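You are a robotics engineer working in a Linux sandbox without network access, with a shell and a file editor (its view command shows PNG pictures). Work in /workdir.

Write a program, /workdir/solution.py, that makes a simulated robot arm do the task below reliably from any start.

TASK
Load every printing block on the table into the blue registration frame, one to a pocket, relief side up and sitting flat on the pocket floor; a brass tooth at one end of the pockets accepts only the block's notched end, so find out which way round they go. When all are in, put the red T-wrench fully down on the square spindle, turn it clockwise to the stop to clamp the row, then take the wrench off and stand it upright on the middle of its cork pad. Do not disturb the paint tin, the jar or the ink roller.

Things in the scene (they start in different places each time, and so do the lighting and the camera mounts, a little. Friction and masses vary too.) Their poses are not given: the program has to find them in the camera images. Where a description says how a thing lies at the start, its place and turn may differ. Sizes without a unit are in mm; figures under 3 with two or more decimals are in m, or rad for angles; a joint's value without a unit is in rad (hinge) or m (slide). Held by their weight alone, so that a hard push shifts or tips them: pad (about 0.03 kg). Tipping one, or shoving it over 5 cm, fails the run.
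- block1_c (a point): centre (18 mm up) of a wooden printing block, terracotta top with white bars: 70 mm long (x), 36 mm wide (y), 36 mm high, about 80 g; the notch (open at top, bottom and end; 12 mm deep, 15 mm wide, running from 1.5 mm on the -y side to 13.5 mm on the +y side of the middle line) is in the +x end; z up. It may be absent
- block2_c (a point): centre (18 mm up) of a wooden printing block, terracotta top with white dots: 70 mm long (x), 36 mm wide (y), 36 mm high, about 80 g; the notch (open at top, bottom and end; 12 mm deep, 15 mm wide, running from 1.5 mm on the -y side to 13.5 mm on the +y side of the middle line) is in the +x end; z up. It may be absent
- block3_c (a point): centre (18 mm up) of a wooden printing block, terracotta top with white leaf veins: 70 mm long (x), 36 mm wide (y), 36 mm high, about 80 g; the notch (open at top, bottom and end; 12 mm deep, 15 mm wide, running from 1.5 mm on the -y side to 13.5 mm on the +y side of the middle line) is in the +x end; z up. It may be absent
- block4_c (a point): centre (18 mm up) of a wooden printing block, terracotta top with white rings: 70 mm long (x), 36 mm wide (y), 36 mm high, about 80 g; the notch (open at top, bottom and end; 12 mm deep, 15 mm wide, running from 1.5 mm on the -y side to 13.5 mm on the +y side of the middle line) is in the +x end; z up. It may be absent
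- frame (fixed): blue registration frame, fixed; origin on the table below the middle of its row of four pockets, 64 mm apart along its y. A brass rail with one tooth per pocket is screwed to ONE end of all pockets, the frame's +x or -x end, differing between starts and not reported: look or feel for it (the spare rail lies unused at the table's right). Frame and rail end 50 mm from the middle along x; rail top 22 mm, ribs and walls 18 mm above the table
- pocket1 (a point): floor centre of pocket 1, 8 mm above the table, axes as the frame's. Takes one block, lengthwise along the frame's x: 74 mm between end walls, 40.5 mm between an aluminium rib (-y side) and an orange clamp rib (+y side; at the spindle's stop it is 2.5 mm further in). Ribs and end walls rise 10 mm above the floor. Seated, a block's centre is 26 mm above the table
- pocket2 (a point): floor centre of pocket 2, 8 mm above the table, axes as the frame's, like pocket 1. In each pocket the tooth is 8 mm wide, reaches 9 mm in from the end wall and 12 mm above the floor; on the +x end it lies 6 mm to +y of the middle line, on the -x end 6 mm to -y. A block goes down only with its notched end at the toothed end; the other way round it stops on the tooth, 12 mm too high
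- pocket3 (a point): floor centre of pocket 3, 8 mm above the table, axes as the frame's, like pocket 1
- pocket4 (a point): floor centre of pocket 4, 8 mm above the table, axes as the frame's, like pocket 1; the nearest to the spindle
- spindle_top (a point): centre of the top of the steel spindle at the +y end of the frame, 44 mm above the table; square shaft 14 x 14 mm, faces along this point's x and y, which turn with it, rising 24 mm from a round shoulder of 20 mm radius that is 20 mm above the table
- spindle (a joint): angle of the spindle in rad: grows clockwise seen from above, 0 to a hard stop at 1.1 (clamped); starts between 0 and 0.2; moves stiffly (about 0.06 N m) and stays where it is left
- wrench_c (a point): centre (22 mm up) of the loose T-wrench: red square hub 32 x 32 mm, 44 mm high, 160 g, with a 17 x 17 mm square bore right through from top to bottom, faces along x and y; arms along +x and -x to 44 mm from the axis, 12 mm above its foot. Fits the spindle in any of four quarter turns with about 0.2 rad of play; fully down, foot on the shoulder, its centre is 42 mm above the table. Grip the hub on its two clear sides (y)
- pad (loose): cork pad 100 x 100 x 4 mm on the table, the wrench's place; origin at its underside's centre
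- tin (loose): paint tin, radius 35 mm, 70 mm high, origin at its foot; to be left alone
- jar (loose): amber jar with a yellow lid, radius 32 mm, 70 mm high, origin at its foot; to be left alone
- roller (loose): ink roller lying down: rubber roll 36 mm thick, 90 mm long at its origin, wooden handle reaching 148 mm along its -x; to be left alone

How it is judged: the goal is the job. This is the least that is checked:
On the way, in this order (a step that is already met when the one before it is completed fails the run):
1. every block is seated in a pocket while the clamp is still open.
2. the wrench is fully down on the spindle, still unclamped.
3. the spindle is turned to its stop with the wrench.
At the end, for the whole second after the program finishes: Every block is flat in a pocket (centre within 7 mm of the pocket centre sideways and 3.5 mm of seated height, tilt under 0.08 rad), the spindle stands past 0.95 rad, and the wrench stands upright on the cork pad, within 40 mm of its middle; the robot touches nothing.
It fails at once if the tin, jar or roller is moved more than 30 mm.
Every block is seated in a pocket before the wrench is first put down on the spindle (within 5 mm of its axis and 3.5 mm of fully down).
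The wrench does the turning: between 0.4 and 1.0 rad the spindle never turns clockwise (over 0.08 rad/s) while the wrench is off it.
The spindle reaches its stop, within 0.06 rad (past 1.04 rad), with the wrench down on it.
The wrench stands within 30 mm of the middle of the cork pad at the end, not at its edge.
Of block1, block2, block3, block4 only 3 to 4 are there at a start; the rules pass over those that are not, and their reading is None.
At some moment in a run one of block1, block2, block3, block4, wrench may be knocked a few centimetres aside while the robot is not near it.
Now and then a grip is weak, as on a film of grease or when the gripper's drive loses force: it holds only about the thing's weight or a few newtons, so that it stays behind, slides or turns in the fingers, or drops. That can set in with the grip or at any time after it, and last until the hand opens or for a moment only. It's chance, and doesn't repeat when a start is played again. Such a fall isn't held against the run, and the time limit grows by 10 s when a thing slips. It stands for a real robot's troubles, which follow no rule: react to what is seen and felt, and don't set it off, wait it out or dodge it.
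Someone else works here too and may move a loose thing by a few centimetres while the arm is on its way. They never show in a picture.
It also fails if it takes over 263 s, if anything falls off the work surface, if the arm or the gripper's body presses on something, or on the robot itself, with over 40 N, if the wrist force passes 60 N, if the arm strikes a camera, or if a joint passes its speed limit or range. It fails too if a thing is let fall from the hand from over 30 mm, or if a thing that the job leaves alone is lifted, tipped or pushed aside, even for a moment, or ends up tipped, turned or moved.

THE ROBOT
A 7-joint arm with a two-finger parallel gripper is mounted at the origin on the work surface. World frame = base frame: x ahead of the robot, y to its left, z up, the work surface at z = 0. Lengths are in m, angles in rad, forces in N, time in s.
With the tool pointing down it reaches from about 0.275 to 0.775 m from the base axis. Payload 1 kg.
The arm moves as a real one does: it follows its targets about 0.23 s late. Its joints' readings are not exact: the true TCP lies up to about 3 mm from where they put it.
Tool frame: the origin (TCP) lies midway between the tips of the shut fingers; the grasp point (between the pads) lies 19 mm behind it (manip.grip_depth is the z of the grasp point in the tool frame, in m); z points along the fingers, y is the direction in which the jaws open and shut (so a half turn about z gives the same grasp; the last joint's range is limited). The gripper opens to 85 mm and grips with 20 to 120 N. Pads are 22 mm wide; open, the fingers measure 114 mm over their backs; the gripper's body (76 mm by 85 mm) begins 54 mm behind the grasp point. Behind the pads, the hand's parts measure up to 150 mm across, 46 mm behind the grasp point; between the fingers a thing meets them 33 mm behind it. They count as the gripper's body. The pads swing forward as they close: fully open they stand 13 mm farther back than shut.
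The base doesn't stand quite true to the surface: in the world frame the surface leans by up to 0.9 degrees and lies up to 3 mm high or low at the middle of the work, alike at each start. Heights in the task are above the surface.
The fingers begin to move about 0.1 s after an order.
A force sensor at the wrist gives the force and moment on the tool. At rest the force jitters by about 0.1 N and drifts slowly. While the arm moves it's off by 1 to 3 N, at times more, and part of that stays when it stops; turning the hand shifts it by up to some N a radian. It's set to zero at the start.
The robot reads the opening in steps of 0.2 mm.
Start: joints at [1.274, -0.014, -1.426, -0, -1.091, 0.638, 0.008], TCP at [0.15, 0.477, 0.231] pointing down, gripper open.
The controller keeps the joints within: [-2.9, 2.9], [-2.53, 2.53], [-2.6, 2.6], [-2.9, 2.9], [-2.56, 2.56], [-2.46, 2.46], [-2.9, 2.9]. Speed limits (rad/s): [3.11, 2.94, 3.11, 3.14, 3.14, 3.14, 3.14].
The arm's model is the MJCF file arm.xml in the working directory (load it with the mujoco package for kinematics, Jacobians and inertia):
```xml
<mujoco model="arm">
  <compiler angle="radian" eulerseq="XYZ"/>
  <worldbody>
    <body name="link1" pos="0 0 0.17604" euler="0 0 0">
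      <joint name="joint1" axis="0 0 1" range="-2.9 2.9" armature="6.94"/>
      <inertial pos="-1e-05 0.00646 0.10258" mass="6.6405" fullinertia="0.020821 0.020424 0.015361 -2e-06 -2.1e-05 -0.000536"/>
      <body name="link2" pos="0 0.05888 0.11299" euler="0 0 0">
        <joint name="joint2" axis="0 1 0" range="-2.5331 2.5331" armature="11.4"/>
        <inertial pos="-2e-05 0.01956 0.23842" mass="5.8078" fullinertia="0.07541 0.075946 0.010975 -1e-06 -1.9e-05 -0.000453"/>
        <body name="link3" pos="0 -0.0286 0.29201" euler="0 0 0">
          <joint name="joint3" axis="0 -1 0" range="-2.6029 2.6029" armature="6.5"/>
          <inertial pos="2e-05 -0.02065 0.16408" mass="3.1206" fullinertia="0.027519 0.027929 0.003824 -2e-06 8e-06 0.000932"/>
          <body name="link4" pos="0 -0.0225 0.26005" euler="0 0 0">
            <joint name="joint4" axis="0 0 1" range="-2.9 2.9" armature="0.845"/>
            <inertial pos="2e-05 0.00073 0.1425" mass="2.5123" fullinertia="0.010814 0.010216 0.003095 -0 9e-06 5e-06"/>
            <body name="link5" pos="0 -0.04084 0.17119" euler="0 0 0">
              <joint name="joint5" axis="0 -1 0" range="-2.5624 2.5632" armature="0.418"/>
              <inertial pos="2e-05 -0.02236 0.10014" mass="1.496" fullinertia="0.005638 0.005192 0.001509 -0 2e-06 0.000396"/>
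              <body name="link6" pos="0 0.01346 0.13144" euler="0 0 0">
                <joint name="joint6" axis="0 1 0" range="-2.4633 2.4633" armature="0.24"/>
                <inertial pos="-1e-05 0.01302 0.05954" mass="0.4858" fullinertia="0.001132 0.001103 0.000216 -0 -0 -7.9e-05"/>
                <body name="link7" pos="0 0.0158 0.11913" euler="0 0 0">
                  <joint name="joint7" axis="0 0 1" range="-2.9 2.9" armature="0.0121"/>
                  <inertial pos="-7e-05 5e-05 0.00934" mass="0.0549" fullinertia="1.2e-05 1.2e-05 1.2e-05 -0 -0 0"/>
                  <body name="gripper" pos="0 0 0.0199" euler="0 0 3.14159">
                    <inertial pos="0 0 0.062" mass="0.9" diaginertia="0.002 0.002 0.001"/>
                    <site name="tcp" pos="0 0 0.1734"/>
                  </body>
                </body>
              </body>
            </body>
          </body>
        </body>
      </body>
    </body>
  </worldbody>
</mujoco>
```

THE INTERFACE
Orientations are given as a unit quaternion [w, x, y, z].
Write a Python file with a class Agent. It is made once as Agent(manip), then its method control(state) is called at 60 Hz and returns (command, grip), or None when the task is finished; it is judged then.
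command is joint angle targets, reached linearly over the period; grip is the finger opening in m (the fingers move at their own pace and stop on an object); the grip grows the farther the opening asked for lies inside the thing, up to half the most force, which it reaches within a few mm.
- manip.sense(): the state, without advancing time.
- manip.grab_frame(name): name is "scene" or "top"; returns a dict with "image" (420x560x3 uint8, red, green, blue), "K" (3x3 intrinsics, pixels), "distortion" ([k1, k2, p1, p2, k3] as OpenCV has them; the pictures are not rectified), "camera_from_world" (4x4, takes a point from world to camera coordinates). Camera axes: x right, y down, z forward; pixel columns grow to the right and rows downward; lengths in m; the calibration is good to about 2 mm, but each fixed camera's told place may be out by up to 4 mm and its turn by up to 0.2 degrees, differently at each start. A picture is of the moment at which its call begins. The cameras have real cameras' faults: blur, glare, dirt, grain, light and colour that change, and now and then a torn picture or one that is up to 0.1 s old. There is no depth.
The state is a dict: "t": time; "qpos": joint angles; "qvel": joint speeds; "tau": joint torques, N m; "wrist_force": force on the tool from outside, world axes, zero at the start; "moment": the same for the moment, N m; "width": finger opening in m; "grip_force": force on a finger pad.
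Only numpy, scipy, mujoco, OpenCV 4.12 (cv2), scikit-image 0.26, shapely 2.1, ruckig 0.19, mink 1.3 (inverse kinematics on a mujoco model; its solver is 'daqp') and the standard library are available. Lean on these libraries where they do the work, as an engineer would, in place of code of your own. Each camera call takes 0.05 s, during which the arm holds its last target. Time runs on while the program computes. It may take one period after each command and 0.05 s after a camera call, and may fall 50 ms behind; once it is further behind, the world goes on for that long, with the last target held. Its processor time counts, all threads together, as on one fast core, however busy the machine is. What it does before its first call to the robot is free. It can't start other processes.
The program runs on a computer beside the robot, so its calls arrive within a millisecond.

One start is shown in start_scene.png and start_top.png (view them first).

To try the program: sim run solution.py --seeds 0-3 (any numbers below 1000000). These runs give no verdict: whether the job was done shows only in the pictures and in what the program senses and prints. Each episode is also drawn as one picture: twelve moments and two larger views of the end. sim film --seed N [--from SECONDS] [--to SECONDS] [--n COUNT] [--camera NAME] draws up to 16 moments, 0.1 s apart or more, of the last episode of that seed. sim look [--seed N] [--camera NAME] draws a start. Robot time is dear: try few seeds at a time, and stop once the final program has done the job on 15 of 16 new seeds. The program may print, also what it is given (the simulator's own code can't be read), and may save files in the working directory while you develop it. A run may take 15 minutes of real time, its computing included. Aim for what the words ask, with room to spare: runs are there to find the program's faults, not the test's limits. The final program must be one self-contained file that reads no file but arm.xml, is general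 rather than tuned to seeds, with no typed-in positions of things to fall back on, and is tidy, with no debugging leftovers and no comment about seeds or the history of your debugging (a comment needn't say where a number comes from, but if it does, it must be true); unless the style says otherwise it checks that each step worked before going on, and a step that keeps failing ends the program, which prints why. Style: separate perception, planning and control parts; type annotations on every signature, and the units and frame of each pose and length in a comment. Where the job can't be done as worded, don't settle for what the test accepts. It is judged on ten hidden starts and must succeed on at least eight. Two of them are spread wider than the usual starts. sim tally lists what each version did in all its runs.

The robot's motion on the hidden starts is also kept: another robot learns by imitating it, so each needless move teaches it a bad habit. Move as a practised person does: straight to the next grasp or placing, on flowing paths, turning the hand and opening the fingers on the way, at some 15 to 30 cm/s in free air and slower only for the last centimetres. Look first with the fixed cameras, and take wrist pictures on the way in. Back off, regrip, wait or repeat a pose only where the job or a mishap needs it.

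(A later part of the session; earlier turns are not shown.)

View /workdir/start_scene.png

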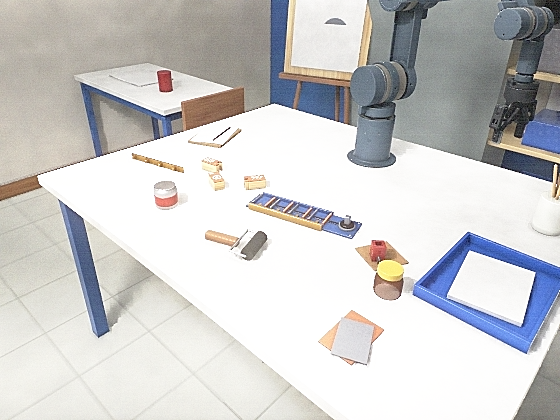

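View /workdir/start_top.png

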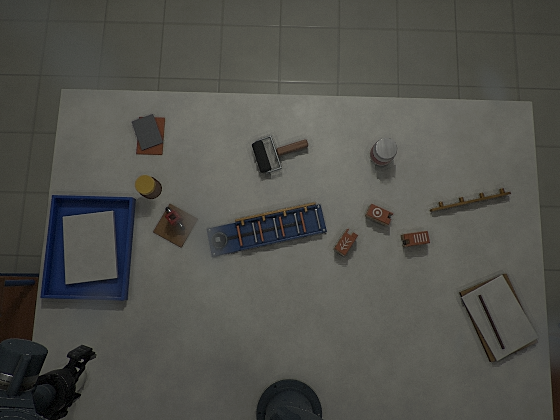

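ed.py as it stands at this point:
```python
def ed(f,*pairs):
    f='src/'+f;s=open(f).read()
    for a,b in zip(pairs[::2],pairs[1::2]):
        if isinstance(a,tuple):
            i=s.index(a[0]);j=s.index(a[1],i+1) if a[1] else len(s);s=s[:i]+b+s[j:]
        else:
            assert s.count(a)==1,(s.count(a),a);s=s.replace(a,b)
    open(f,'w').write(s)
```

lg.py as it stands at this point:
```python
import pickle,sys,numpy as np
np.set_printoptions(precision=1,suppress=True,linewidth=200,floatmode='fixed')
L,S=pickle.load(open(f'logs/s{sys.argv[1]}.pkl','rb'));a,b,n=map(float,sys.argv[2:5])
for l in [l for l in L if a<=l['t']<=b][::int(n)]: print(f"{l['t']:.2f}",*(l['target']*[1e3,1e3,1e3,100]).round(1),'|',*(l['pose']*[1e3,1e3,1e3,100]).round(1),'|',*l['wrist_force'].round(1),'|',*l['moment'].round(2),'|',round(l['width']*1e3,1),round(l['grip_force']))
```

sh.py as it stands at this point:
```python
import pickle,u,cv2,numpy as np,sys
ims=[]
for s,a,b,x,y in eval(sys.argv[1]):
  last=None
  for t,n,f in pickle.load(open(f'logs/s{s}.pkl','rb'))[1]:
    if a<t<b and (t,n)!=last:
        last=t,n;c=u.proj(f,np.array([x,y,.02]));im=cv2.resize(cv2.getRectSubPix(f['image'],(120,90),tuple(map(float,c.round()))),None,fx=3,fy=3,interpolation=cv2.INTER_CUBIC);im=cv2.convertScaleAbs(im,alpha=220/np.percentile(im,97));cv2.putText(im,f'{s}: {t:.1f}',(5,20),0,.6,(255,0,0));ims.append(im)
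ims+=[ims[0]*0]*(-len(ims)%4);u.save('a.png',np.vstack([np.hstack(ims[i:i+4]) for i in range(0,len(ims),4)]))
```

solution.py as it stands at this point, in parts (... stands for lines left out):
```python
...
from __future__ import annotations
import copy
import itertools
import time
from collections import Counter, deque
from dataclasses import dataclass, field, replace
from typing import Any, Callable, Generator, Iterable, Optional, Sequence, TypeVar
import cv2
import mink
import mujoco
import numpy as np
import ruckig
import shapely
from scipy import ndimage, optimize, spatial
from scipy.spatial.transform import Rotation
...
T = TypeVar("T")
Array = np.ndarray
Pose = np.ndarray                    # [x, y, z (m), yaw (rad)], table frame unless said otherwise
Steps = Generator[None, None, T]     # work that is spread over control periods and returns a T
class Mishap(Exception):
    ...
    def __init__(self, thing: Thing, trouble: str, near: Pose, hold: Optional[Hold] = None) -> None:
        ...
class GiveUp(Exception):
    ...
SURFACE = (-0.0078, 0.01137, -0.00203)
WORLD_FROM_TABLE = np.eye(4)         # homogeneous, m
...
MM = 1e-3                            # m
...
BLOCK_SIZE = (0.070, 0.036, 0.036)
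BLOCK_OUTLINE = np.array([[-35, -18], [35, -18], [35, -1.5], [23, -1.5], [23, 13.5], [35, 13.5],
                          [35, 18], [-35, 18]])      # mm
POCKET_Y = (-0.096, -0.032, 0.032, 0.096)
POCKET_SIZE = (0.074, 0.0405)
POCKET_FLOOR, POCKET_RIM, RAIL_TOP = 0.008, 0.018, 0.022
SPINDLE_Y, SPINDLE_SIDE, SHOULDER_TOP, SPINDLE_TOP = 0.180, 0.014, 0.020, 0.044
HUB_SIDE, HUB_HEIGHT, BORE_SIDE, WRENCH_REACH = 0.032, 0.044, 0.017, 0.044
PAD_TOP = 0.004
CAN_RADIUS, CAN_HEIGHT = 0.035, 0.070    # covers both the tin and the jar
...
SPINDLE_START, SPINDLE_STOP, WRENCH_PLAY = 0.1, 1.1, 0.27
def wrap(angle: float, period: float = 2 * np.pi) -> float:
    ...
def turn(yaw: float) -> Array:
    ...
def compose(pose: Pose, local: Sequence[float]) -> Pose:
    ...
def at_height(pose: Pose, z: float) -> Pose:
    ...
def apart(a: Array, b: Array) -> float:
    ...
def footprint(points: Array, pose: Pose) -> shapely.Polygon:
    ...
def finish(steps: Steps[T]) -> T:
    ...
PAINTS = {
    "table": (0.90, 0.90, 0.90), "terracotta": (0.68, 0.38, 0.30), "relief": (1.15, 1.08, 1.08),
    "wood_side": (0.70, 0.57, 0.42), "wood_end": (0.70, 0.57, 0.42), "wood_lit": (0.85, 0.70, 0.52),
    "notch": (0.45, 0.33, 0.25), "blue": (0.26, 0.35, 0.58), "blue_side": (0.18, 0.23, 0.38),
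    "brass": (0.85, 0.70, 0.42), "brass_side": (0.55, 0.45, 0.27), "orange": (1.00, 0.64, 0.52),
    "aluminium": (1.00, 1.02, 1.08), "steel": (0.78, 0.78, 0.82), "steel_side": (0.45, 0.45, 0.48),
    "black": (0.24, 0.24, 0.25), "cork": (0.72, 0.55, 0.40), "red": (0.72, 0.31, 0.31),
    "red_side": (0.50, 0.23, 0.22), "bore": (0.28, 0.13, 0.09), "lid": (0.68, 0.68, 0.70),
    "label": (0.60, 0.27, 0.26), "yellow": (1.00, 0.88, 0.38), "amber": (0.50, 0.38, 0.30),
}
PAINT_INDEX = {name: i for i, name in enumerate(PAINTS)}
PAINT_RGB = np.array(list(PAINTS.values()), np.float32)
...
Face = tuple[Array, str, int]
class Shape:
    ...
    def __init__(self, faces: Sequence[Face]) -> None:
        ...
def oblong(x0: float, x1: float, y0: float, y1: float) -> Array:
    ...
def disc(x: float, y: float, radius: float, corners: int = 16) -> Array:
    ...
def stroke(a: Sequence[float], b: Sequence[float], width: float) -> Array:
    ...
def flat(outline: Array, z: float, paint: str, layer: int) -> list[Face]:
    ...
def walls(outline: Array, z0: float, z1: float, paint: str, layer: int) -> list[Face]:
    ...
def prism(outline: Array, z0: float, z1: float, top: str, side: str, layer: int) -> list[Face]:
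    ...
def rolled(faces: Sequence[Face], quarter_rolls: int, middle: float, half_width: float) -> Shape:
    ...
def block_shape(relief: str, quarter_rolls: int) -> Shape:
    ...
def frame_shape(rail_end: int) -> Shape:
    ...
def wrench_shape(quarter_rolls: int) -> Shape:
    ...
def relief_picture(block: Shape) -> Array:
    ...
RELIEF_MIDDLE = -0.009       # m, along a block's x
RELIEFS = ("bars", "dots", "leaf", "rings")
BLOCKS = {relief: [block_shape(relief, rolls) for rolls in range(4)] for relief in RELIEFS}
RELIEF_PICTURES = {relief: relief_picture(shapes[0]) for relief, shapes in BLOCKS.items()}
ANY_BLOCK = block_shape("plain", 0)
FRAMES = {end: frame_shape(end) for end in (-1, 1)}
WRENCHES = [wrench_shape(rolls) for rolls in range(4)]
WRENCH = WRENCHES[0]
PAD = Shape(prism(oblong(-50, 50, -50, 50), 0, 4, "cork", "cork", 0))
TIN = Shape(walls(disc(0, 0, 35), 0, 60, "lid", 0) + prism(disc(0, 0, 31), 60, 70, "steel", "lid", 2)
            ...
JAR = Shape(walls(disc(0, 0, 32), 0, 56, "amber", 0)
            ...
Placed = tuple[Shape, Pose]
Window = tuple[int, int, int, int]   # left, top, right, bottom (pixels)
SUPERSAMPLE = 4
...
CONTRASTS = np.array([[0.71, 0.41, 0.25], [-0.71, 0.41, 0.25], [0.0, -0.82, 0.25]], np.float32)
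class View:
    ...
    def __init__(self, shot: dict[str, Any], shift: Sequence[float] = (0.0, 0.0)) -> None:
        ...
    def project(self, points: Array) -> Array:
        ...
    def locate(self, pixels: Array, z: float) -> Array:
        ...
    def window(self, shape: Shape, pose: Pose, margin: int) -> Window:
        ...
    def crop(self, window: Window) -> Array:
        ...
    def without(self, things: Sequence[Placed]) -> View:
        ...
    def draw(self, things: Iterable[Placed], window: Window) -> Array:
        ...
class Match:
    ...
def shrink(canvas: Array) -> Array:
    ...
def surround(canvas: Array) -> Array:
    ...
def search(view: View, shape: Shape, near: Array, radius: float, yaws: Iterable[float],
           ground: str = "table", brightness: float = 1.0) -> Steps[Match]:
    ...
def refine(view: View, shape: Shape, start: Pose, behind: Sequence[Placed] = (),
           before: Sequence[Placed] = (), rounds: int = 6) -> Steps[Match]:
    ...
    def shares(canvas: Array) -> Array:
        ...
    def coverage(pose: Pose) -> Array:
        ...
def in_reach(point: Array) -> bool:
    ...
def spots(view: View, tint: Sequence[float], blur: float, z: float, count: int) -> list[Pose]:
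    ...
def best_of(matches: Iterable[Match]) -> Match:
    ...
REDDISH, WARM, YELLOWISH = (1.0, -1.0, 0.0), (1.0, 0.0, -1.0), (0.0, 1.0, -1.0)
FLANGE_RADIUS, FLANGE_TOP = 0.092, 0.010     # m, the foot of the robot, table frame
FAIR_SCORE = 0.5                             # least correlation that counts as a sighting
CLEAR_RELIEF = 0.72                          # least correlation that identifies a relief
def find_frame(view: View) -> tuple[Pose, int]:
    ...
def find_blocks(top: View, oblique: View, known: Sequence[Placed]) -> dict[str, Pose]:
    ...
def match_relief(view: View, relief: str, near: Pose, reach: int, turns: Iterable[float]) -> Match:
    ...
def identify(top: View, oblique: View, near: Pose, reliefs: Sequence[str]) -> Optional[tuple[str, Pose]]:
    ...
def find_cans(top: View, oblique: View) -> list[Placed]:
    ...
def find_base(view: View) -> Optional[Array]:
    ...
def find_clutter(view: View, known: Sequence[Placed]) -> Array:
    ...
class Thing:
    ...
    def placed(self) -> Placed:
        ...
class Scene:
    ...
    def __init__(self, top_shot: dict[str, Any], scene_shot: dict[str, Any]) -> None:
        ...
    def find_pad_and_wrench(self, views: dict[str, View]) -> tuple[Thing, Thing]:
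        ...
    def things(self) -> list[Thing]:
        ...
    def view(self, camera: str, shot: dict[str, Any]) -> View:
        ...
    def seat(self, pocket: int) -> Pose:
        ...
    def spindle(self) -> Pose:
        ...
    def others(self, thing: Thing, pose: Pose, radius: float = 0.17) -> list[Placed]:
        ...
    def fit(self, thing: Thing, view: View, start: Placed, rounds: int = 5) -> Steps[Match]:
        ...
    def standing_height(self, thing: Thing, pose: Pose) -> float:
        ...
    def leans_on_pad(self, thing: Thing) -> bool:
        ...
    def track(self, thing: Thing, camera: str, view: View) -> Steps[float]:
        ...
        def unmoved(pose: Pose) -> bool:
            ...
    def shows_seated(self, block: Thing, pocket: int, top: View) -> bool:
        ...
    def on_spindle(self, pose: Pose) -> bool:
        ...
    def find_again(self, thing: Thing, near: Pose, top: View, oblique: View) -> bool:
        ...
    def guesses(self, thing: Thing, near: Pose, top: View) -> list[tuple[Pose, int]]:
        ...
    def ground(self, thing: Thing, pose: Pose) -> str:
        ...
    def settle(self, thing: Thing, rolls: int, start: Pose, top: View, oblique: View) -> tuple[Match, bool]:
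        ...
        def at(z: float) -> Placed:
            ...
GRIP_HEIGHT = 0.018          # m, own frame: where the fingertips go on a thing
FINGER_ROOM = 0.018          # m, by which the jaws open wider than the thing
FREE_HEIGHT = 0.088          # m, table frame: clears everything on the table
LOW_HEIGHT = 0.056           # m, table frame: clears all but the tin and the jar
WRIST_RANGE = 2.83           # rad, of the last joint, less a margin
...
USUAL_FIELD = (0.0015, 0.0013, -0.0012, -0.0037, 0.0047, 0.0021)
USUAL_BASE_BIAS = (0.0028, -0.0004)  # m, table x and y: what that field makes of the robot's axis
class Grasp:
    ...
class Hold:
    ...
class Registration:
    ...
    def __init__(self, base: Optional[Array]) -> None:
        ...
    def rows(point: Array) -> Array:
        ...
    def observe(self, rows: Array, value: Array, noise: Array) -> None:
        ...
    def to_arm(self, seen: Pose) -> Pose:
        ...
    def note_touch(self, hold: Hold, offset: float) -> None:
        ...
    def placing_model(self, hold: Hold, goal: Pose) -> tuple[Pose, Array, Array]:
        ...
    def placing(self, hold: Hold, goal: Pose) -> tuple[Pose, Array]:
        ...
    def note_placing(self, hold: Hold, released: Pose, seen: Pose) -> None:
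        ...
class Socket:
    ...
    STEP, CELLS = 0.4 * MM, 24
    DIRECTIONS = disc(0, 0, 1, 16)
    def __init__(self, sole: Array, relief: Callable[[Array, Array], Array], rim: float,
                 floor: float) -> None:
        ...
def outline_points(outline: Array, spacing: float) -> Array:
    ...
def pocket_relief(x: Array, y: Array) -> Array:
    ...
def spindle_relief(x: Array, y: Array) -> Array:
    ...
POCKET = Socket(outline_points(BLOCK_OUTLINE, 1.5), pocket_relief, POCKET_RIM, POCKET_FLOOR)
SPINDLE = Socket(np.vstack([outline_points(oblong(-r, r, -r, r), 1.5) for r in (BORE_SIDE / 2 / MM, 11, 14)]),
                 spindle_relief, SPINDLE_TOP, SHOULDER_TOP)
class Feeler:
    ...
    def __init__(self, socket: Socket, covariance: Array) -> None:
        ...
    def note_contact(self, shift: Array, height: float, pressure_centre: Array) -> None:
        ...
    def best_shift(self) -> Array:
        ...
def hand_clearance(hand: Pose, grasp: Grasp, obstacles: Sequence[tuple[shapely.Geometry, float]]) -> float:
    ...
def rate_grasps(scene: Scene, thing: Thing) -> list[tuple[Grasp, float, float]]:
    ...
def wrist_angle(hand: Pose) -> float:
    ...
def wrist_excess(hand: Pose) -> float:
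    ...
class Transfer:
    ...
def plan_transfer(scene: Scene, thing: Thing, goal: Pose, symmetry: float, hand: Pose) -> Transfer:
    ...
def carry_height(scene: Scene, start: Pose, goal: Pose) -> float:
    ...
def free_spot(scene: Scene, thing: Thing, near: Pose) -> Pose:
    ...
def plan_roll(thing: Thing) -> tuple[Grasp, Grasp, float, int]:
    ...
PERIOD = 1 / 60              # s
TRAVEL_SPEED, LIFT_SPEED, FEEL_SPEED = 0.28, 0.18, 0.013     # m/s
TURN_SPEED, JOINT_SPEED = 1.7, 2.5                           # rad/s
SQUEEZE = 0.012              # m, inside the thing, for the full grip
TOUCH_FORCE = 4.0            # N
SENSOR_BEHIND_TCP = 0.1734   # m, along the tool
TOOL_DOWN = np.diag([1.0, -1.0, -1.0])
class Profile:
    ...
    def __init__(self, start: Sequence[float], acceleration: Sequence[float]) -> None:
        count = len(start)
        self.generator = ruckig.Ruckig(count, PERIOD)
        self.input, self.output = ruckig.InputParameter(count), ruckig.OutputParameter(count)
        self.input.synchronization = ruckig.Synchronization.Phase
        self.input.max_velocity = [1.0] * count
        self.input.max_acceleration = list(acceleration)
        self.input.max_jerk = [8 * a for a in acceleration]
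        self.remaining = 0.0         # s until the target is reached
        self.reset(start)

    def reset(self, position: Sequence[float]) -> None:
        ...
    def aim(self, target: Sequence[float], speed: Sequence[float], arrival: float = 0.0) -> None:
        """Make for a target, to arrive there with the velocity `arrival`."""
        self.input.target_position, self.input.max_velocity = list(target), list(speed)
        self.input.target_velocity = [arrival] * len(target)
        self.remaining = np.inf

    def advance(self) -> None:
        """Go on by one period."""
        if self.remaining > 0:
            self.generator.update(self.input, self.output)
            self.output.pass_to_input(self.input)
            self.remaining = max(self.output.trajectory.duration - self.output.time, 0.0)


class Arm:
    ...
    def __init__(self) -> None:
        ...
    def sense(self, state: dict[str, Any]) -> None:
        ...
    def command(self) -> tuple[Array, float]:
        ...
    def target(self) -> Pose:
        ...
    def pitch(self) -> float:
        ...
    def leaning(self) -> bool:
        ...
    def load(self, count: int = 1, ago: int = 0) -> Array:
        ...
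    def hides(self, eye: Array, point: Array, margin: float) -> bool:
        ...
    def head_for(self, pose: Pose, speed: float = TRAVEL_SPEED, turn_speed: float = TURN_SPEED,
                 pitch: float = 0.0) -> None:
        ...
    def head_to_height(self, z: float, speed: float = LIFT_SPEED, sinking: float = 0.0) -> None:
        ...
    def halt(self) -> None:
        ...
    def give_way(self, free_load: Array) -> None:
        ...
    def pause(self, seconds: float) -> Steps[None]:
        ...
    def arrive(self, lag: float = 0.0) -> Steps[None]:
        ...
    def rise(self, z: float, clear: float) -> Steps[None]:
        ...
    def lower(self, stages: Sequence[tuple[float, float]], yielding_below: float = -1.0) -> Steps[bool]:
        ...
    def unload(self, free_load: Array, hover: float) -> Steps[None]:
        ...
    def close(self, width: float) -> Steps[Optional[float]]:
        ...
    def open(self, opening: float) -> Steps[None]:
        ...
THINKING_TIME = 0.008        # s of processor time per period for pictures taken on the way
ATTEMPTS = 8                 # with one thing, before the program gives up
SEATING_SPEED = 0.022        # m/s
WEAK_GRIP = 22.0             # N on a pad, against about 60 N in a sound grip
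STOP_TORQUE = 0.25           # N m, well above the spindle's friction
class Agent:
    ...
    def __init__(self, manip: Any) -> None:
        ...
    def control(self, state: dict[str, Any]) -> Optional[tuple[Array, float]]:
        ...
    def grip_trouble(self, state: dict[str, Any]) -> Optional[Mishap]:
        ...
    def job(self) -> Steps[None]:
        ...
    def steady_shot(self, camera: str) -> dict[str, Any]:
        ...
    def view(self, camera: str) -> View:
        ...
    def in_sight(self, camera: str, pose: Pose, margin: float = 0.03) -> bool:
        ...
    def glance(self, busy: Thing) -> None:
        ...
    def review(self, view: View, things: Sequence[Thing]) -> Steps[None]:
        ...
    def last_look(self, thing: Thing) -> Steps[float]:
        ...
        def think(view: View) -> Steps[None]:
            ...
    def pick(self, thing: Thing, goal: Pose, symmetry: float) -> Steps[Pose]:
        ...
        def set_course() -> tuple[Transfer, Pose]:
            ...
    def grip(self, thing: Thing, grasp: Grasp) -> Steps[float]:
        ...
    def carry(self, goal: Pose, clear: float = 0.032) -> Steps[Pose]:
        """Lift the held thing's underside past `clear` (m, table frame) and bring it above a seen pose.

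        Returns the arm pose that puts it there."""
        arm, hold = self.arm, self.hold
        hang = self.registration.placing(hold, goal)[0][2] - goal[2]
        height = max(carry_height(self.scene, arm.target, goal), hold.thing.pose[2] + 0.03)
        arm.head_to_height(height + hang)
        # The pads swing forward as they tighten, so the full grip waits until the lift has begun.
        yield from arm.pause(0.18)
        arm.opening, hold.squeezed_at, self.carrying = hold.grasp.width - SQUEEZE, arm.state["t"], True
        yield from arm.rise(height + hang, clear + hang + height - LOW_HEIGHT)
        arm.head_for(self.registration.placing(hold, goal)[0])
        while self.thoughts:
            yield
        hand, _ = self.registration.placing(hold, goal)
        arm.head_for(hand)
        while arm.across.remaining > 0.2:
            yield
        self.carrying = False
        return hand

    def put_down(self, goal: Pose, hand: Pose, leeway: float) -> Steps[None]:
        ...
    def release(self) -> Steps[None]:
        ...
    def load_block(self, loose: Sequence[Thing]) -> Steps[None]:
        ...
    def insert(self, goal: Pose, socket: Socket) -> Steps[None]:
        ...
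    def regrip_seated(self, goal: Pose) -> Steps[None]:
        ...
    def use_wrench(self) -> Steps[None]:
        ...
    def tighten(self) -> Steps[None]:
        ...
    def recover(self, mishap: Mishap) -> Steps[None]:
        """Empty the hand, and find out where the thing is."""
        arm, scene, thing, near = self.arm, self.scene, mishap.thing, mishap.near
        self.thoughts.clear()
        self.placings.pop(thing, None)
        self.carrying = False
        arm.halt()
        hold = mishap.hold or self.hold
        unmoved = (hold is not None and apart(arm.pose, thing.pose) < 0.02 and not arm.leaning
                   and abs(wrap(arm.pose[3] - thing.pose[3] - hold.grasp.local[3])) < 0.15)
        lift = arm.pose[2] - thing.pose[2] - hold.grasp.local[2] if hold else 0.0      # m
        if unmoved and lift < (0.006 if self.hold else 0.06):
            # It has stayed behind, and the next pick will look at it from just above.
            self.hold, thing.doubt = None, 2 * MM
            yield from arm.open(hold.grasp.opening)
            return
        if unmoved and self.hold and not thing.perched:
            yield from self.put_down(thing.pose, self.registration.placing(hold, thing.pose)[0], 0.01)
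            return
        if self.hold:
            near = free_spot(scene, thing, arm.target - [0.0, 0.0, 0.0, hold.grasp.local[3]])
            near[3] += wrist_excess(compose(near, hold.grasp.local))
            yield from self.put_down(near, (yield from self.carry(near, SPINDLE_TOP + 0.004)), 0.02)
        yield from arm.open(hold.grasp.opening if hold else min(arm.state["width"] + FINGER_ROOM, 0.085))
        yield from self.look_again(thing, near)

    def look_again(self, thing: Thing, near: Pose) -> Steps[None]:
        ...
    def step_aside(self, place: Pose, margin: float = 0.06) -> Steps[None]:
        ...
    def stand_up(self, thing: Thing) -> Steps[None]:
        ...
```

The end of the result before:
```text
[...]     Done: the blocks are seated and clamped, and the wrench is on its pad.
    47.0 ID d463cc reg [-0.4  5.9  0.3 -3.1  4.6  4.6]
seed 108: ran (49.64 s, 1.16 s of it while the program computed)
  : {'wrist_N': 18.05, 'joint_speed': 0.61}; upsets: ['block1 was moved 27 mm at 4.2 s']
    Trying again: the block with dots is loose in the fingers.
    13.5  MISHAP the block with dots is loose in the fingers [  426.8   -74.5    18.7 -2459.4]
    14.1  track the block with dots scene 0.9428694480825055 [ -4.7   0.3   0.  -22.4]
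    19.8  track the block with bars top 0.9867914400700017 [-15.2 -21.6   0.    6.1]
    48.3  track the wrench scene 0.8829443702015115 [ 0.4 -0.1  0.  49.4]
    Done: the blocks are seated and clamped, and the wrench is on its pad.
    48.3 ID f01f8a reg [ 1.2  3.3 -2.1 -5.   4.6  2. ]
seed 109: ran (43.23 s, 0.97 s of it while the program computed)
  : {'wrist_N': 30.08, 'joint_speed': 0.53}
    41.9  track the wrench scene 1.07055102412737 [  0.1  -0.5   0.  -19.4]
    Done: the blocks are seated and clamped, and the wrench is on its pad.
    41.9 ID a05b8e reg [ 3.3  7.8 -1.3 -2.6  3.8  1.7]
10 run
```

```bash
cd /workdir; export OMP_NUM_THREADS=1; python - <<'E'
from ed import ed
ed('f_ctl.py','''            self.generator.update(self.input, self.output)
''','''            try:
                self.generator.update(self.input, self.output)
            except ruckig.RuckigError:       # moves of next to no length can't always be synchronised
                self.input.synchronization = ruckig.Synchronization.No
                self.generator.update(self.input, self.output)
''','''        self.input.synchronization = ruckig.Synchronization.Phase
''','','''        self.remaining = np.inf
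''','''        self.input.synchronization = ruckig.Synchronization.Phase
        self.remaining = np.inf
''')
ed('g_job.py','''            yield from self.put_down(thing.pose, self.registration.placing(hold, thing.pose)[0], 0.01)
''','''            hand, _ = self.registration.placing(hold, thing.pose)
            arm.head_for(hand)
            yield from arm.arrive()
            yield from self.put_down(thing.pose, hand, 0.028 if scene.on_spindle(thing.pose) else 0.01)
''','hold.thing.pose[2] + 0.03)','hold.thing.pose[2] + 0.03, goal[2] + 0.048)')
E
cat src/*.py > solution.py; python - <<'E'
from solution import *
rng=np.random.default_rng(0);bad=0;N=0
for k in range(3000):
    p=Profile(rng.uniform(-.5,.5,4),[.8,.8,5,2.5]);tg=rng.uniform(-1,1,4)*[.5,.5,3,0];z=Profile([.05],[1.])
    try:
        for j in range(8):
            m=rng.integers(4)
            if m==0: tg=tg+rng.normal(0,10.**rng.uniform(-12,-2),4)*[1,1,0,0]
            elif m==1: tg=np.add(p.input.current_position,.25*np.array(p.input.current_velocity))
            elif m==2: tg=rng.uniform(-1,1,4)*[.5,.5,3,0]
            v=rng.uniform(.2,.28);p.aim(tg,[v,v,1.7,.45]);N+=1;w=rng.choice([.013,.022,.18]);z.aim([tg[0]/10],[w],-rng.choice([0,.013]))
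            for i in range(rng.integers(1,100)): p.advance();z.advance()
    except Exception as e: bad+=1;E=e
print(bad,N,bad and str(E)[:150])
E
python lg.py 22 35.2 36.6 6; python sh.py "[(106,-1,.1,.58,-.15),(106,10,25.5,.58,-.15)]"; sed -n '/^# The job/,$p' solution.py; awk 'length>110' solution.py | wc -l
```

View /workdir/a.png

```text
1 23996 
[ruckig] error in step 1, dof: 0 input: 
inp.synchronization = Synchronization.No
inp.current_position = [-0.03497446761078605]
inp.current_velocity 
35.20 437.5 177.7 74.7 179.6 | 403.0 233.4 75.4 168.6 | -0.0 -0.7 -2.8 | 0.02 0.02 0.0 | 31.0 59
35.30 452.4 156.8 74.7 184.5 | 417.8 210.8 77.6 173.4 | 1.3 -0.6 -2.7 | 0.0 0.01 0.0 | 31.0 59
35.40 465.3 142.6 74.7 189.4 | 432.7 188.4 78.6 178.2 | 0.8 0.3 -2.1 | -0.02 0.01 0.01 | 31.0 59
35.50 471.6 136.3 73.4 192.8 | 447.2 167.9 78.7 182.9 | 0.4 -0.3 -1.6 | -0.04 0.0 0.0 | 31.0 59
35.60 472.4 135.5 68.5 193.3 | 459.6 152.2 78.5 187.3 | -0.1 0.0 -1.1 | -0.07 -0.02 -0.0 | 31.0 59
35.70 472.4 135.5 65.8 193.3 | 467.8 142.9 77.1 190.4 | 1.0 -0.2 -1.5 | -0.05 -0.02 0.0 | 31.0 59
35.80 472.4 135.5 64.5 193.3 | 470.8 138.5 73.7 192.2 | 0.2 0.1 -2.4 | -0.03 -0.01 0.01 | 31.0 59
35.90 472.4 135.5 63.2 193.3 | 471.7 136.5 70.3 193.0 | 0.3 -0.6 -2.0 | -0.03 -0.01 0.0 | 31.0 59
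36.00 472.4 135.5 61.9 193.3 | 471.9 136.2 67.7 193.3 | -0.4 -0.4 -1.3 | -0.0 0.03 0.0 | 31.0 59
36.10 472.4 135.5 60.6 193.3 | 472.9 136.2 66.0 193.4 | 0.0 -0.4 -1.3 | -0.0 0.01 0.02 | 31.0 59
36.20 472.4 135.5 59.2 193.3 | 473.8 136.2 64.7 193.4 | -0.0 -0.3 -1.4 | -0.0 0.01 0.01 | 31.0 59
36.30 472.4 135.5 57.1 193.3 | 474.2 136.1 63.3 193.4 | 0.2 -0.4 -1.2 | -0.01 -0.0 0.01 | 31.0 59
36.40 472.4 135.5 62.3 193.3 | 474.2 136.1 62.5 193.4 | -2.1 -0.2 16.6 | -0.04 0.54 0.01 | 31.0 62
36.50 472.4 135.5 62.3 193.3 | 474.2 136.1 62.5 193.4 | -1.7 -0.1 15.9 | -0.02 0.48 0.0 | 31.0 62
36.60 472.4 135.5 63.5 193.3 | 474.2 136.1 62.5 193.4 | -1.9 -0.1 15.9 | -0.02 0.48 -0.0 | 31.0 62
# The job
# ======================================================================================

THINKING_TIME = 0.008        # s of processor time per period for pictures taken on the way
ATTEMPTS = 8                 # with one thing, before the program gives up
SEATING_SPEED = 0.022        # m/s
WEAK_GRIP = 22.0             # N on a pad, against about 60 N in a sound grip
STOP_TORQUE = 0.25           # N m, well above the spindle's friction


class Agent:
    """Runs the job, one control period at a time."""

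    def __init__(self, manip: Any) -> None:
        self.manip = manip
        self.arm = Arm()
        self.scene: Scene
        self.registration: Registration
        self.eyes: dict[str, Array] = {}                     # m, table frame, by camera
        self.hold: Optional[Hold] = None
        self.placings: dict[Thing, tuple[Hold, Pose]] = {}   # not yet seen; arm pose at the release
        self.thoughts: deque[Steps[Any]] = deque()           # perception that runs beside the motion
        self.just_found: Optional[Thing] = None
        self.picks: Counter[Thing] = Counter()
        self.clamped = False
        self.carrying = False
        self.steps = self.job()

    def control(self, state: dict[str, Any]) -> Optional[tuple[Array, float]]:
        """Joint targets (rad) and finger opening (m), or None when the job has ended."""
        began = time.process_time()
        self.arm.sense(state)
        try:
            mishap = self.grip_trouble(state)
            if mishap:
                self.steps.throw(mishap)
            else:
                next(self.steps)
        except StopIteration:
            return None
        except GiveUp as reason:
            print(f"Giving up: {reason}.")
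            return None
        while self.thoughts and time.process_time() - began < THINKING_TIME:
            try:
                next(self.thoughts[0])
            except StopIteration:
                self.thoughts.popleft()
        return self.arm.command()

    def grip_trouble(self, state: dict[str, Any]) -> Optional[Mishap]:
        """What the fingers tell of a held thing that is lost, or is being carried in a failing grip."""
        hold = self.hold
        if hold is None:
            return None
        if abs(state["width"] - hold.grasp.width) > 0.005:
            self.hold = None
            return Mishap(hold.thing, "slipped out of the fingers", self.arm.pose, hold)
        squeezed = state["t"] - hold.squeezed_at
        if squeezed > 0 and state["grip_force"] < (WEAK_GRIP if squeezed > 0.2 else 7.0):
            hold.weak_periods += 1
            if hold.weak_periods == 2 and self.carrying:
                return Mishap(hold.thing, "is loose in the fingers", self.arm.pose, hold)
        return None

    def job(self) -> Steps[None]:
        """Look, then do whatever is still to be done until nothing is."""
        shots = {camera: self.steady_shot(camera) for camera in ("top", "scene")}
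        self.eyes = {camera: View(shot).eye for camera, shot in shots.items()}
        self.scene = scene = Scene(shots["top"], shots["scene"])
        self.registration = Registration(scene.base)
        yield
        failures: Counter[Thing] = Counter()
        mishap: Optional[Mishap] = None
        while True:
            try:
                if mishap:
                    yield from self.recover(mishap)
                    mishap = None
                loose = [block for block in scene.blocks if block.pocket is None]
                fallen = [thing for thing in scene.things if thing.perched or thing.rolls]
                if fallen:
                    yield from self.stand_up(fallen[0])
                elif loose:
                    yield from self.load_block(loose)
                elif not self.clamped or apart(scene.wrench.pose, scene.pad.pose) > 0.015:
                    yield from self.use_wrench()
                else:
                    print("Done: the blocks are seated and clamped, and the wrench is on its pad.")
                    return
            except Mishap as trouble:
                mishap = trouble
                failures[trouble.thing] += 1
                if failures[trouble.thing] >= ATTEMPTS:
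                    raise GiveUp(f"after {ATTEMPTS} tries, {trouble}") from trouble
                print(f"Trying again: {trouble}.")

    # ---- looking

    def steady_shot(self, camera: str) -> dict[str, Any]:
        """The median of three pictures, which has less grain and no tear."""
        shots = [self.manip.grab_frame(camera) for _ in range(3)]
        return {**shots[0], "image": np.median([shot["image"] for shot in shots], axis=0)}

    def view(self, camera: str) -> View:
        """A fresh picture."""
        return self.scene.view(camera, self.manip.grab_frame(camera))

    def in_sight(self, camera: str, pose: Pose, margin: float = 0.03) -> bool:
        """Whether the arm leaves a camera a view of a seen pose and `margin` (m) around it."""
        return not self.arm.hides(self.eyes[camera], at_height(pose, 0.03), margin)

    def glance(self, busy: Thing) -> None:
        """Check the seated blocks in a top picture, and start bringing the rest up to date."""
        scene = self.scene
        things = [t for t in scene.things if t is not busy and self.in_sight("top", t.pose)]
        if not things:
            return
        view = self.view("top")
        for block in things:
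            if block.pocket is not None and not scene.shows_seated(block, block.pocket, view):
                view = scene.view("top", self.steady_shot("top"))
                if not scene.shows_seated(block, block.pocket, view):
                    raise Mishap(block, "is not in its pocket", block.pose)
        self.thoughts.append(self.review(view, things))

    def review(self, view: View, things: Sequence[Thing]) -> Steps[None]:
        """Learn from where placed blocks came to lie, and follow things that were shoved."""
        for block in [thing for thing in things if thing in self.placings]:
            placing = self.placings.pop(block)
            match = yield from self.scene.fit(block, view, block.placed)
            if match.score > FAIR_SCORE and apart(match.pose, block.pose) < 0.004:
                self.registration.note_placing(*placing, match.pose)
        for thing in things:
            if thing.pocket is None and not thing.perched:
                yield from self.scene.track(thing, "top", view)

    def last_look(self, thing: Thing) -> Steps[float]:
        """Confirm or follow a thing below the hand with the scene camera; returns how clearly it shows."""
        verdicts: list[float] = []

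        def think(view: View) -> Steps[None]:
            """Track the thing and keep the verdict."""
            verdicts.append((yield from self.scene.track(thing, "scene", view)))

        while len(verdicts) < 2 and not any(verdicts):
            self.thoughts.append(think(self.view("scene")))
            while self.thoughts:
                yield
        return max(verdicts)

    # ---- picking and carrying

    def pick(self, thing: Thing, goal: Pose, symmetry: float) -> Steps[Pose]:
        """Fetch a thing meant for a seen pose; returns that pose with the yaw to turn to."""
        arm = self.arm

        def set_course() -> tuple[Transfer, Pose]:
            """Plan the grasp for the thing's latest pose and start towards it."""
            transfer = plan_transfer(self.scene, thing, goal, symmetry, arm.target)
            hand = self.registration.to_arm(compose(thing.pose, transfer.grasp.local))
            arm.head_for(hand)
            return transfer, hand

        self.picks[thing] += 1
        if self.picks[thing] > ATTEMPTS:
            raise GiveUp(f"{thing.name} is still out of place after being fetched {ATTEMPTS} times")
        perched, hover = thing.perched, thing.pose[2] + LOW_HEIGHT
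        cruise = max(FREE_HEIGHT * (apart(arm.target, thing.pose) > 0.02), hover + 0.02)
        if arm.target[2] > cruise + 0.02:
            seconds = apart(arm.target, thing.pose) / TRAVEL_SPEED + 0.3
            arm.head_to_height(cruise, min((arm.target[2] - cruise) / seconds, LIFT_SPEED))
        else:
            yield from arm.rise(cruise, 0.05)
        transfer, hand = set_course()
        while arm.across.remaining > 0.1 or arm.pose[2] < hover + 0.008:
            yield
            if arm.pose[2] > 0.045:
                arm.opening = transfer.grasp.opening
            if not np.array_equal(thing.pose, transfer.start):
                transfer, hand = set_course()
        arm.head_to_height(hover, 0.1)
        while arm.across.remaining > 0:
            yield
        clarity = 0.0 if perched and thing.pose[2] > 0 else (yield from self.last_look(thing))
        if (not clarity or thing.perched > perched) and thing is not self.just_found:
            raise Mishap(thing, "is not where it was", thing.pose)
        self.just_found = None
        if not np.array_equal(thing.pose, transfer.start):
            arm.head_to_height(max(hover, carry_height(self.scene, arm.target, thing.pose)))
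            transfer, hand = set_course()
        if transfer.room < -0.005 and not thing.perched:
            raise Mishap(thing, "leaves no room for the fingers", thing.pose)
        arm.opening = transfer.grasp.opening
        while arm.across.remaining > 0.05:
            yield
        if clarity > 0.82:
            arm.head_to_height(hand[2], 0.12)
            yield from arm.arrive()
        elif (yield from arm.lower([(hand[2], SEATING_SPEED)])) and arm.pose[2] > hand[2] + 0.005:
            raise Mishap(thing, "is in the way of the fingers", thing.pose)
        self.glance(thing)
        yield from arm.pause(0.1)
        offset = yield from self.grip(thing, transfer.grasp)
        if thing.pose[2] <= PAD_TOP and not thing.perched and not thing.rolls:
            self.registration.note_touch(self.hold, offset)
        return transfer.goal

    def grip(self, thing: Thing, grasp: Grasp) -> Steps[float]:
        """Shut the fingers on a thing; returns how far (m) it stood along the hand's y."""
        offset = yield from self.arm.close(grasp.width)
        if offset is None:
            raise Mishap(thing, "is not between the fingers", thing.pose)
        self.hold = Hold(thing, grasp, compose(thing.pose, grasp.local), self.arm.pose, thing.doubt)
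        return offset

    def carry(self, goal: Pose, clear: float = 0.032) -> Steps[Pose]:
        """Lift the held thing's underside past `clear` (m, table frame) and bring it above a seen pose.

        Returns the arm pose that puts it there."""
        arm, hold = self.arm, self.hold
        hang = self.registration.placing(hold, goal)[0][2] - goal[2]
        height = max(carry_height(self.scene, arm.target, goal), hold.thing.pose[2] + 0.03, goal[2] + 0.048)
        arm.head_to_height(height + hang)
        # The pads swing forward as they tighten, so the full grip waits until the lift has begun.
        yield from arm.pause(0.18)
        arm.opening, hold.squeezed_at, self.carrying = hold.grasp.width - SQUEEZE, arm.state["t"], True
        yield from arm.rise(height + hang, clear + hang + height - LOW_HEIGHT)
        arm.head_for(self.registration.placing(hold, goal)[0])
        while self.thoughts:
            yield
        hand, _ = self.registration.placing(hold, goal)
        arm.head_for(hand)
        while arm.across.remaining > 0.2:
            yield
        self.carrying = False
        return hand

    def put_down(self, goal: Pose, hand: Pose, leeway: float) -> Steps[None]:
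        """Lower the held thing to a seen pose (TCP: arm pose `hand`), its height sure to `leeway` (m)."""
        thing = self.hold.thing
        yield from self.arm.lower([(hand[2] + max(leeway, 0.013) + 0.001, LIFT_SPEED),
                                   (hand[2] + leeway, SEATING_SPEED), (hand[2] - leeway - 0.003, FEEL_SPEED)])
        thing.pose, thing.perched, thing.doubt = goal, False, 2 * MM
        yield from self.release()

    def release(self) -> Steps[None]:
        """Let go of the held thing."""
        hold, self.hold = self.hold, None
        yield from self.arm.open(min(hold.grasp.opening, hold.grasp.width + 0.010))

    # ---- the steps of the job

    def load_block(self, loose: Sequence[Thing]) -> Steps[None]:
        """Seat the handiest loose block in the first free pocket."""
        scene = self.scene
        pocket = min(set(range(len(POCKET_Y))) - {block.pocket for block in scene.blocks})
        seat = scene.seat(pocket)
        transfers = {block: plan_transfer(scene, block, seat, 2 * np.pi, self.arm.target) for block in loose}
        block = min(loose, key=lambda candidate: transfers[candidate].cost)
        if transfers[block].room < min(0.002, max(room for _, _, room in rate_grasps(scene, block))):
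            # The only grasp with room would take the wrist past its limit at the pocket.
            yield from self.stand_up(block)
            return
        goal = yield from self.pick(block, seat, 2 * np.pi)
        yield from self.insert(goal, POCKET)
        block.pose, block.pocket = goal, pocket
        self.placings[block] = (self.hold, self.arm.pose)
        yield from self.release()
        self.glance(block)

    def insert(self, goal: Pose, socket: Socket) -> Steps[None]:
        """Put the held thing fully down at a seen pose, feeling for the way in if it lands on an edge."""
        arm, hold = self.arm, self.hold
        hand = yield from self.carry(goal)
        hang = hand[2] - goal[2]                     # m, from the TCP down to the thing's underside
        axes = turn(goal[3])[:2, :2]
        feeler = Feeler(socket, axes.T @ self.registration.placing(hold, goal)[1] @ axes)
        stages = [(socket.top + hang + 0.003, LIFT_SPEED), (socket.rim + hang - 0.003, FEEL_SPEED),
                  (hand[2] - 0.0008, SEATING_SPEED)]
        for attempt in range(6):
            yield from arm.lower(stages, socket.rim + hang - 0.001)
            if arm.pose[2] < hand[2] + 0.002:
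                return
            free_load = arm.load(8, 6)
            yield from arm.pause(0.2)
            extra = arm.load(8) - free_load
            if (arm.load(3) - free_load)[2] < 2.0:
                continue                             # it has slid off the edge by itself
            entered = socket.rim + hang - arm.pose[2]
            if entered > (0.001 if hold.weak_periods else 0.0028 if attempt else 0.004):
                yield from self.regrip_seated(goal)
                return
            if hold.weak_periods > 1:
                raise Mishap(hold.thing, "has shifted in the fingers", goal)
            depth = SENSOR_BEHIND_TCP + hang
            lever = np.array([-extra[4] - depth * extra[0], extra[3] - depth * extra[1]]) / max(extra[2], 1.0)
            feeler.note_contact((arm.pose - hand)[:2] @ axes, arm.pose[2] - hang,
                                lever @ axes + hold.grasp.local[:2])
            yield from arm.unload(free_load, max(arm.pose[2] + 0.003, socket.top + hang + 0.001))
            arm.head_for(hand + [*(axes @ feeler.best_shift()), 0.0, 0.0])
            yield from arm.arrive(0.1)
        raise Mishap(hold.thing, "does not go down", goal)

    def regrip_seated(self, goal: Pose) -> Steps[None]:
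        """Let a thing that is well in its socket, but stops short, settle at its seen pose; grip it anew."""
        arm, hold = self.arm, self.hold
        hold.thing.pose = goal
        yield from self.release()
        yield from arm.lower([(goal[2] + hold.grasp.local[2], SEATING_SPEED)])
        yield from self.grip(hold.thing, hold.grasp)
        self.hold.doubt = 3 * MM
        if (arm.load() - arm.load(6, 12))[2] < TOUCH_FORCE:
            yield from arm.lower([(arm.pose[2] - 0.006, FEEL_SPEED)])

    def use_wrench(self) -> Steps[None]:
        """Clamp the row, unless that is done, and stand the wrench on the middle of its pad."""
        arm, scene, wrench = self.arm, self.scene, self.scene.wrench
        if self.clamped or scene.on_spindle(wrench.pose):
            yield from self.pick(wrench, wrench.pose, 2 * np.pi)
            if not self.clamped and wrench.pose[2] > SHOULDER_TOP + 0.002:
                yield from self.regrip_seated(at_height(wrench.pose, SHOULDER_TOP))
        else:
            goal = yield from self.pick(wrench, scene.spindle(), np.pi / 2)
            yield from self.insert(goal, SPINDLE)
            wrench.pose = goal
        if not self.clamped:
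            yield from self.tighten()
        yaw = arm.target[3] - self.hold.grasp.local[3]
        yaw += wrist_excess(np.append(scene.pad.pose[:3], arm.target[3]))
        hand = yield from self.carry(np.array([*scene.pad.pose[:2], PAD_TOP, yaw]), SPINDLE_TOP + 0.004)
        arm.head_to_height(hand[2] + 0.022, 0.1)
        while arm.across.remaining > 0:
            yield
        yield from self.last_look(scene.pad)
        goal = np.array([*scene.pad.pose[:2], PAD_TOP, yaw])
        hand, _ = self.registration.placing(self.hold, goal)
        arm.head_for(hand)
        yield from self.put_down(goal, hand, 0.003)
        arm.head_to_height(FREE_HEIGHT)
        yield from arm.arrive(0.1)
        self.glance(wrench)
        if not (yield from self.last_look(wrench)):
            raise Mishap(wrench, "is not to be seen standing on its pad", goal)

    def tighten(self) -> Steps[None]:
        """Turn the wrench clockwise until the stop is felt, then back within its play."""
        arm, hold = self.arm, self.hold
        at_stop = self.scene.frame[3] - SPINDLE_STOP - WRENCH_PLAY + hold.grasp.local[3]
        stop = arm.target[3] + 0.15 - (arm.target[3] - at_stop + 0.15) % (np.pi / 2)
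        free_load = arm.load(10, 70)
        arm.opening = hold.grasp.width - SQUEEZE
        arm.head_to_height(arm.pose[2] + 0.001)
        stages = [(stop - 0.08, 0.9), (stop - 0.4, 0.25)]        # yaw (rad), speed (rad/s)
        while (arm.load(3) - free_load)[5] < STOP_TORQUE:
            if arm.across.remaining <= 0 and abs(arm.pose[3] - arm.target[3]) < 0.02:
                if not stages:
                    raise Mishap(hold.thing, "does not come to a stop", hold.thing.pose)
                yaw, speed = stages.pop(0)
                arm.head_for(np.append(arm.target[:3], yaw), turn_speed=speed)
            arm.give_way(free_load)
            yield
        short = arm.pose[3] - stop
        arm.head_for(np.append(arm.target[:3], arm.pose[3] + 0.7 * WRENCH_PLAY))
        yield from arm.arrive()
        hold.thing.pose = np.append(hold.thing.pose[:3], arm.target[3] - hold.grasp.local[3])
        if short > 0.03:
            raise Mishap(hold.thing, "jams short of the stop", hold.thing.pose)
        self.clamped = True

    # ---- after a mishap

    def recover(self, mishap: Mishap) -> Steps[None]:
        """Empty the hand, and find out where the thing is."""
        arm, scene, thing, near = self.arm, self.scene, mishap.thing, mishap.near
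        self.thoughts.clear()
        self.placings.pop(thing, None)
        self.carrying = False
        arm.halt()
        hold = mishap.hold or self.hold
        unmoved = (hold is not None and apart(arm.pose, thing.pose) < 0.02 and not arm.leaning
                   and abs(wrap(arm.pose[3] - thing.pose[3] - hold.grasp.local[3])) < 0.15)
        lift = arm.pose[2] - thing.pose[2] - hold.grasp.local[2] if hold else 0.0      # m
        if unmoved and lift < (0.006 if self.hold else 0.06):
            # It has stayed behind, and the next pick will look at it from just above.
            self.hold, thing.doubt = None, 2 * MM
            yield from arm.open(hold.grasp.opening)
            return
        if unmoved and self.hold and not thing.perched:
            hand, _ = self.registration.placing(hold, thing.pose)
            arm.head_for(hand)
            yield from arm.arrive()
            yield from self.put_down(thing.pose, hand, 0.028 if scene.on_spindle(thing.pose) else 0.01)
            return
        if self.hold:
            near = free_spot(scene, thing, arm.target - [0.0, 0.0, 0.0, hold.grasp.local[3]])
            near[3] += wrist_excess(compose(near, hold.grasp.local))
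            yield from self.put_down(near, (yield from self.carry(near, SPINDLE_TOP + 0.004)), 0.02)
        yield from arm.open(hold.grasp.opening if hold else min(arm.state["width"] + FINGER_ROOM, 0.085))
        yield from self.look_again(thing, near)

    def look_again(self, thing: Thing, near: Pose) -> Steps[None]:
        """Get the hand out of the cameras' way, and find how a thing lies near a seen pose."""
        scene = self.scene
        yield from self.arm.rise(FREE_HEIGHT + 0.03, FREE_HEIGHT)
        yield from self.step_aside(near)
        for _ in range(2):
            views = [scene.view(camera, self.steady_shot(camera)) for camera in ("top", "scene")]
            found = scene.find_again(thing, near, *views)
            yield
            if found:
                self.just_found = thing
                return
            yield from self.step_aside(near, 0.2)
        raise GiveUp(f"{thing.name} cannot be found again")

    def step_aside(self, place: Pose, margin: float = 0.06) -> Steps[None]:
        """Swing the arm away until both cameras see a seen pose and `margin` (m) around it."""
        arm = self.arm
        bearing = np.arctan2(place[1], place[0])
        bearing += -1.1 if bearing > 0.1 else 1.1
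        aside = np.array([0.42 * np.cos(bearing), 0.42 * np.sin(bearing), 0.0, 0.0])
        aside[3] = np.clip(arm.target[3], bearing - 2.5, bearing + 2.5)
        arm.head_for(aside)
        while arm.across.remaining > 0 and (arm.leaning or not all(
                self.in_sight(camera, place, margin) for camera in self.eyes)):
            yield
        arm.halt()
        yield from arm.arrive()

    def stand_up(self, thing: Thing) -> Steps[None]:
        """Bring a fallen thing to bare table, and roll it upright there."""
        arm = self.arm
        if thing is self.scene.wrench and thing.rolls == 2 and not thing.perched:
            raise GiveUp("the wrench stands on its head, where its arms bar a grip for turning it over")
        spot = free_spot(self.scene, thing, thing.pose)
        spot[3] = np.arctan2(spot[1], spot[0]) + np.pi / 2
        goal = yield from self.pick(thing, spot, np.pi if thing.rolls else np.pi / 2)
        hand = yield from self.carry(goal)
        level = not thing.perched
        yield from self.put_down(goal, hand, 0.005 if level else 0.02)
        while level and thing.rolls:
            before, after, lean, rolls = plan_roll(thing)
            hand = self.registration.to_arm(compose(thing.pose, before.local))
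            yield from arm.rise(0.07, 0.06)
            arm.head_for(hand, pitch=lean)
            arm.opening = before.opening
            yield from arm.arrive()
            yield from arm.lower([(hand[2] + 0.03, LIFT_SPEED), (hand[2], SEATING_SPEED)])
            yield from self.grip(thing, before)
            arm.head_to_height(hand[2] + 0.025)
            yield from arm.pause(0.18)
            arm.opening = before.width - SQUEEZE
            hand = self.registration.to_arm(compose(thing.pose, after.local))
            arm.head_for(hand, pitch=-lean)
            yield from arm.arrive()
            thing.rolls = rolls
            yield from self.put_down(thing.pose, hand, 0.007)
        yield from self.look_again(thing, thing.pose)
6
```

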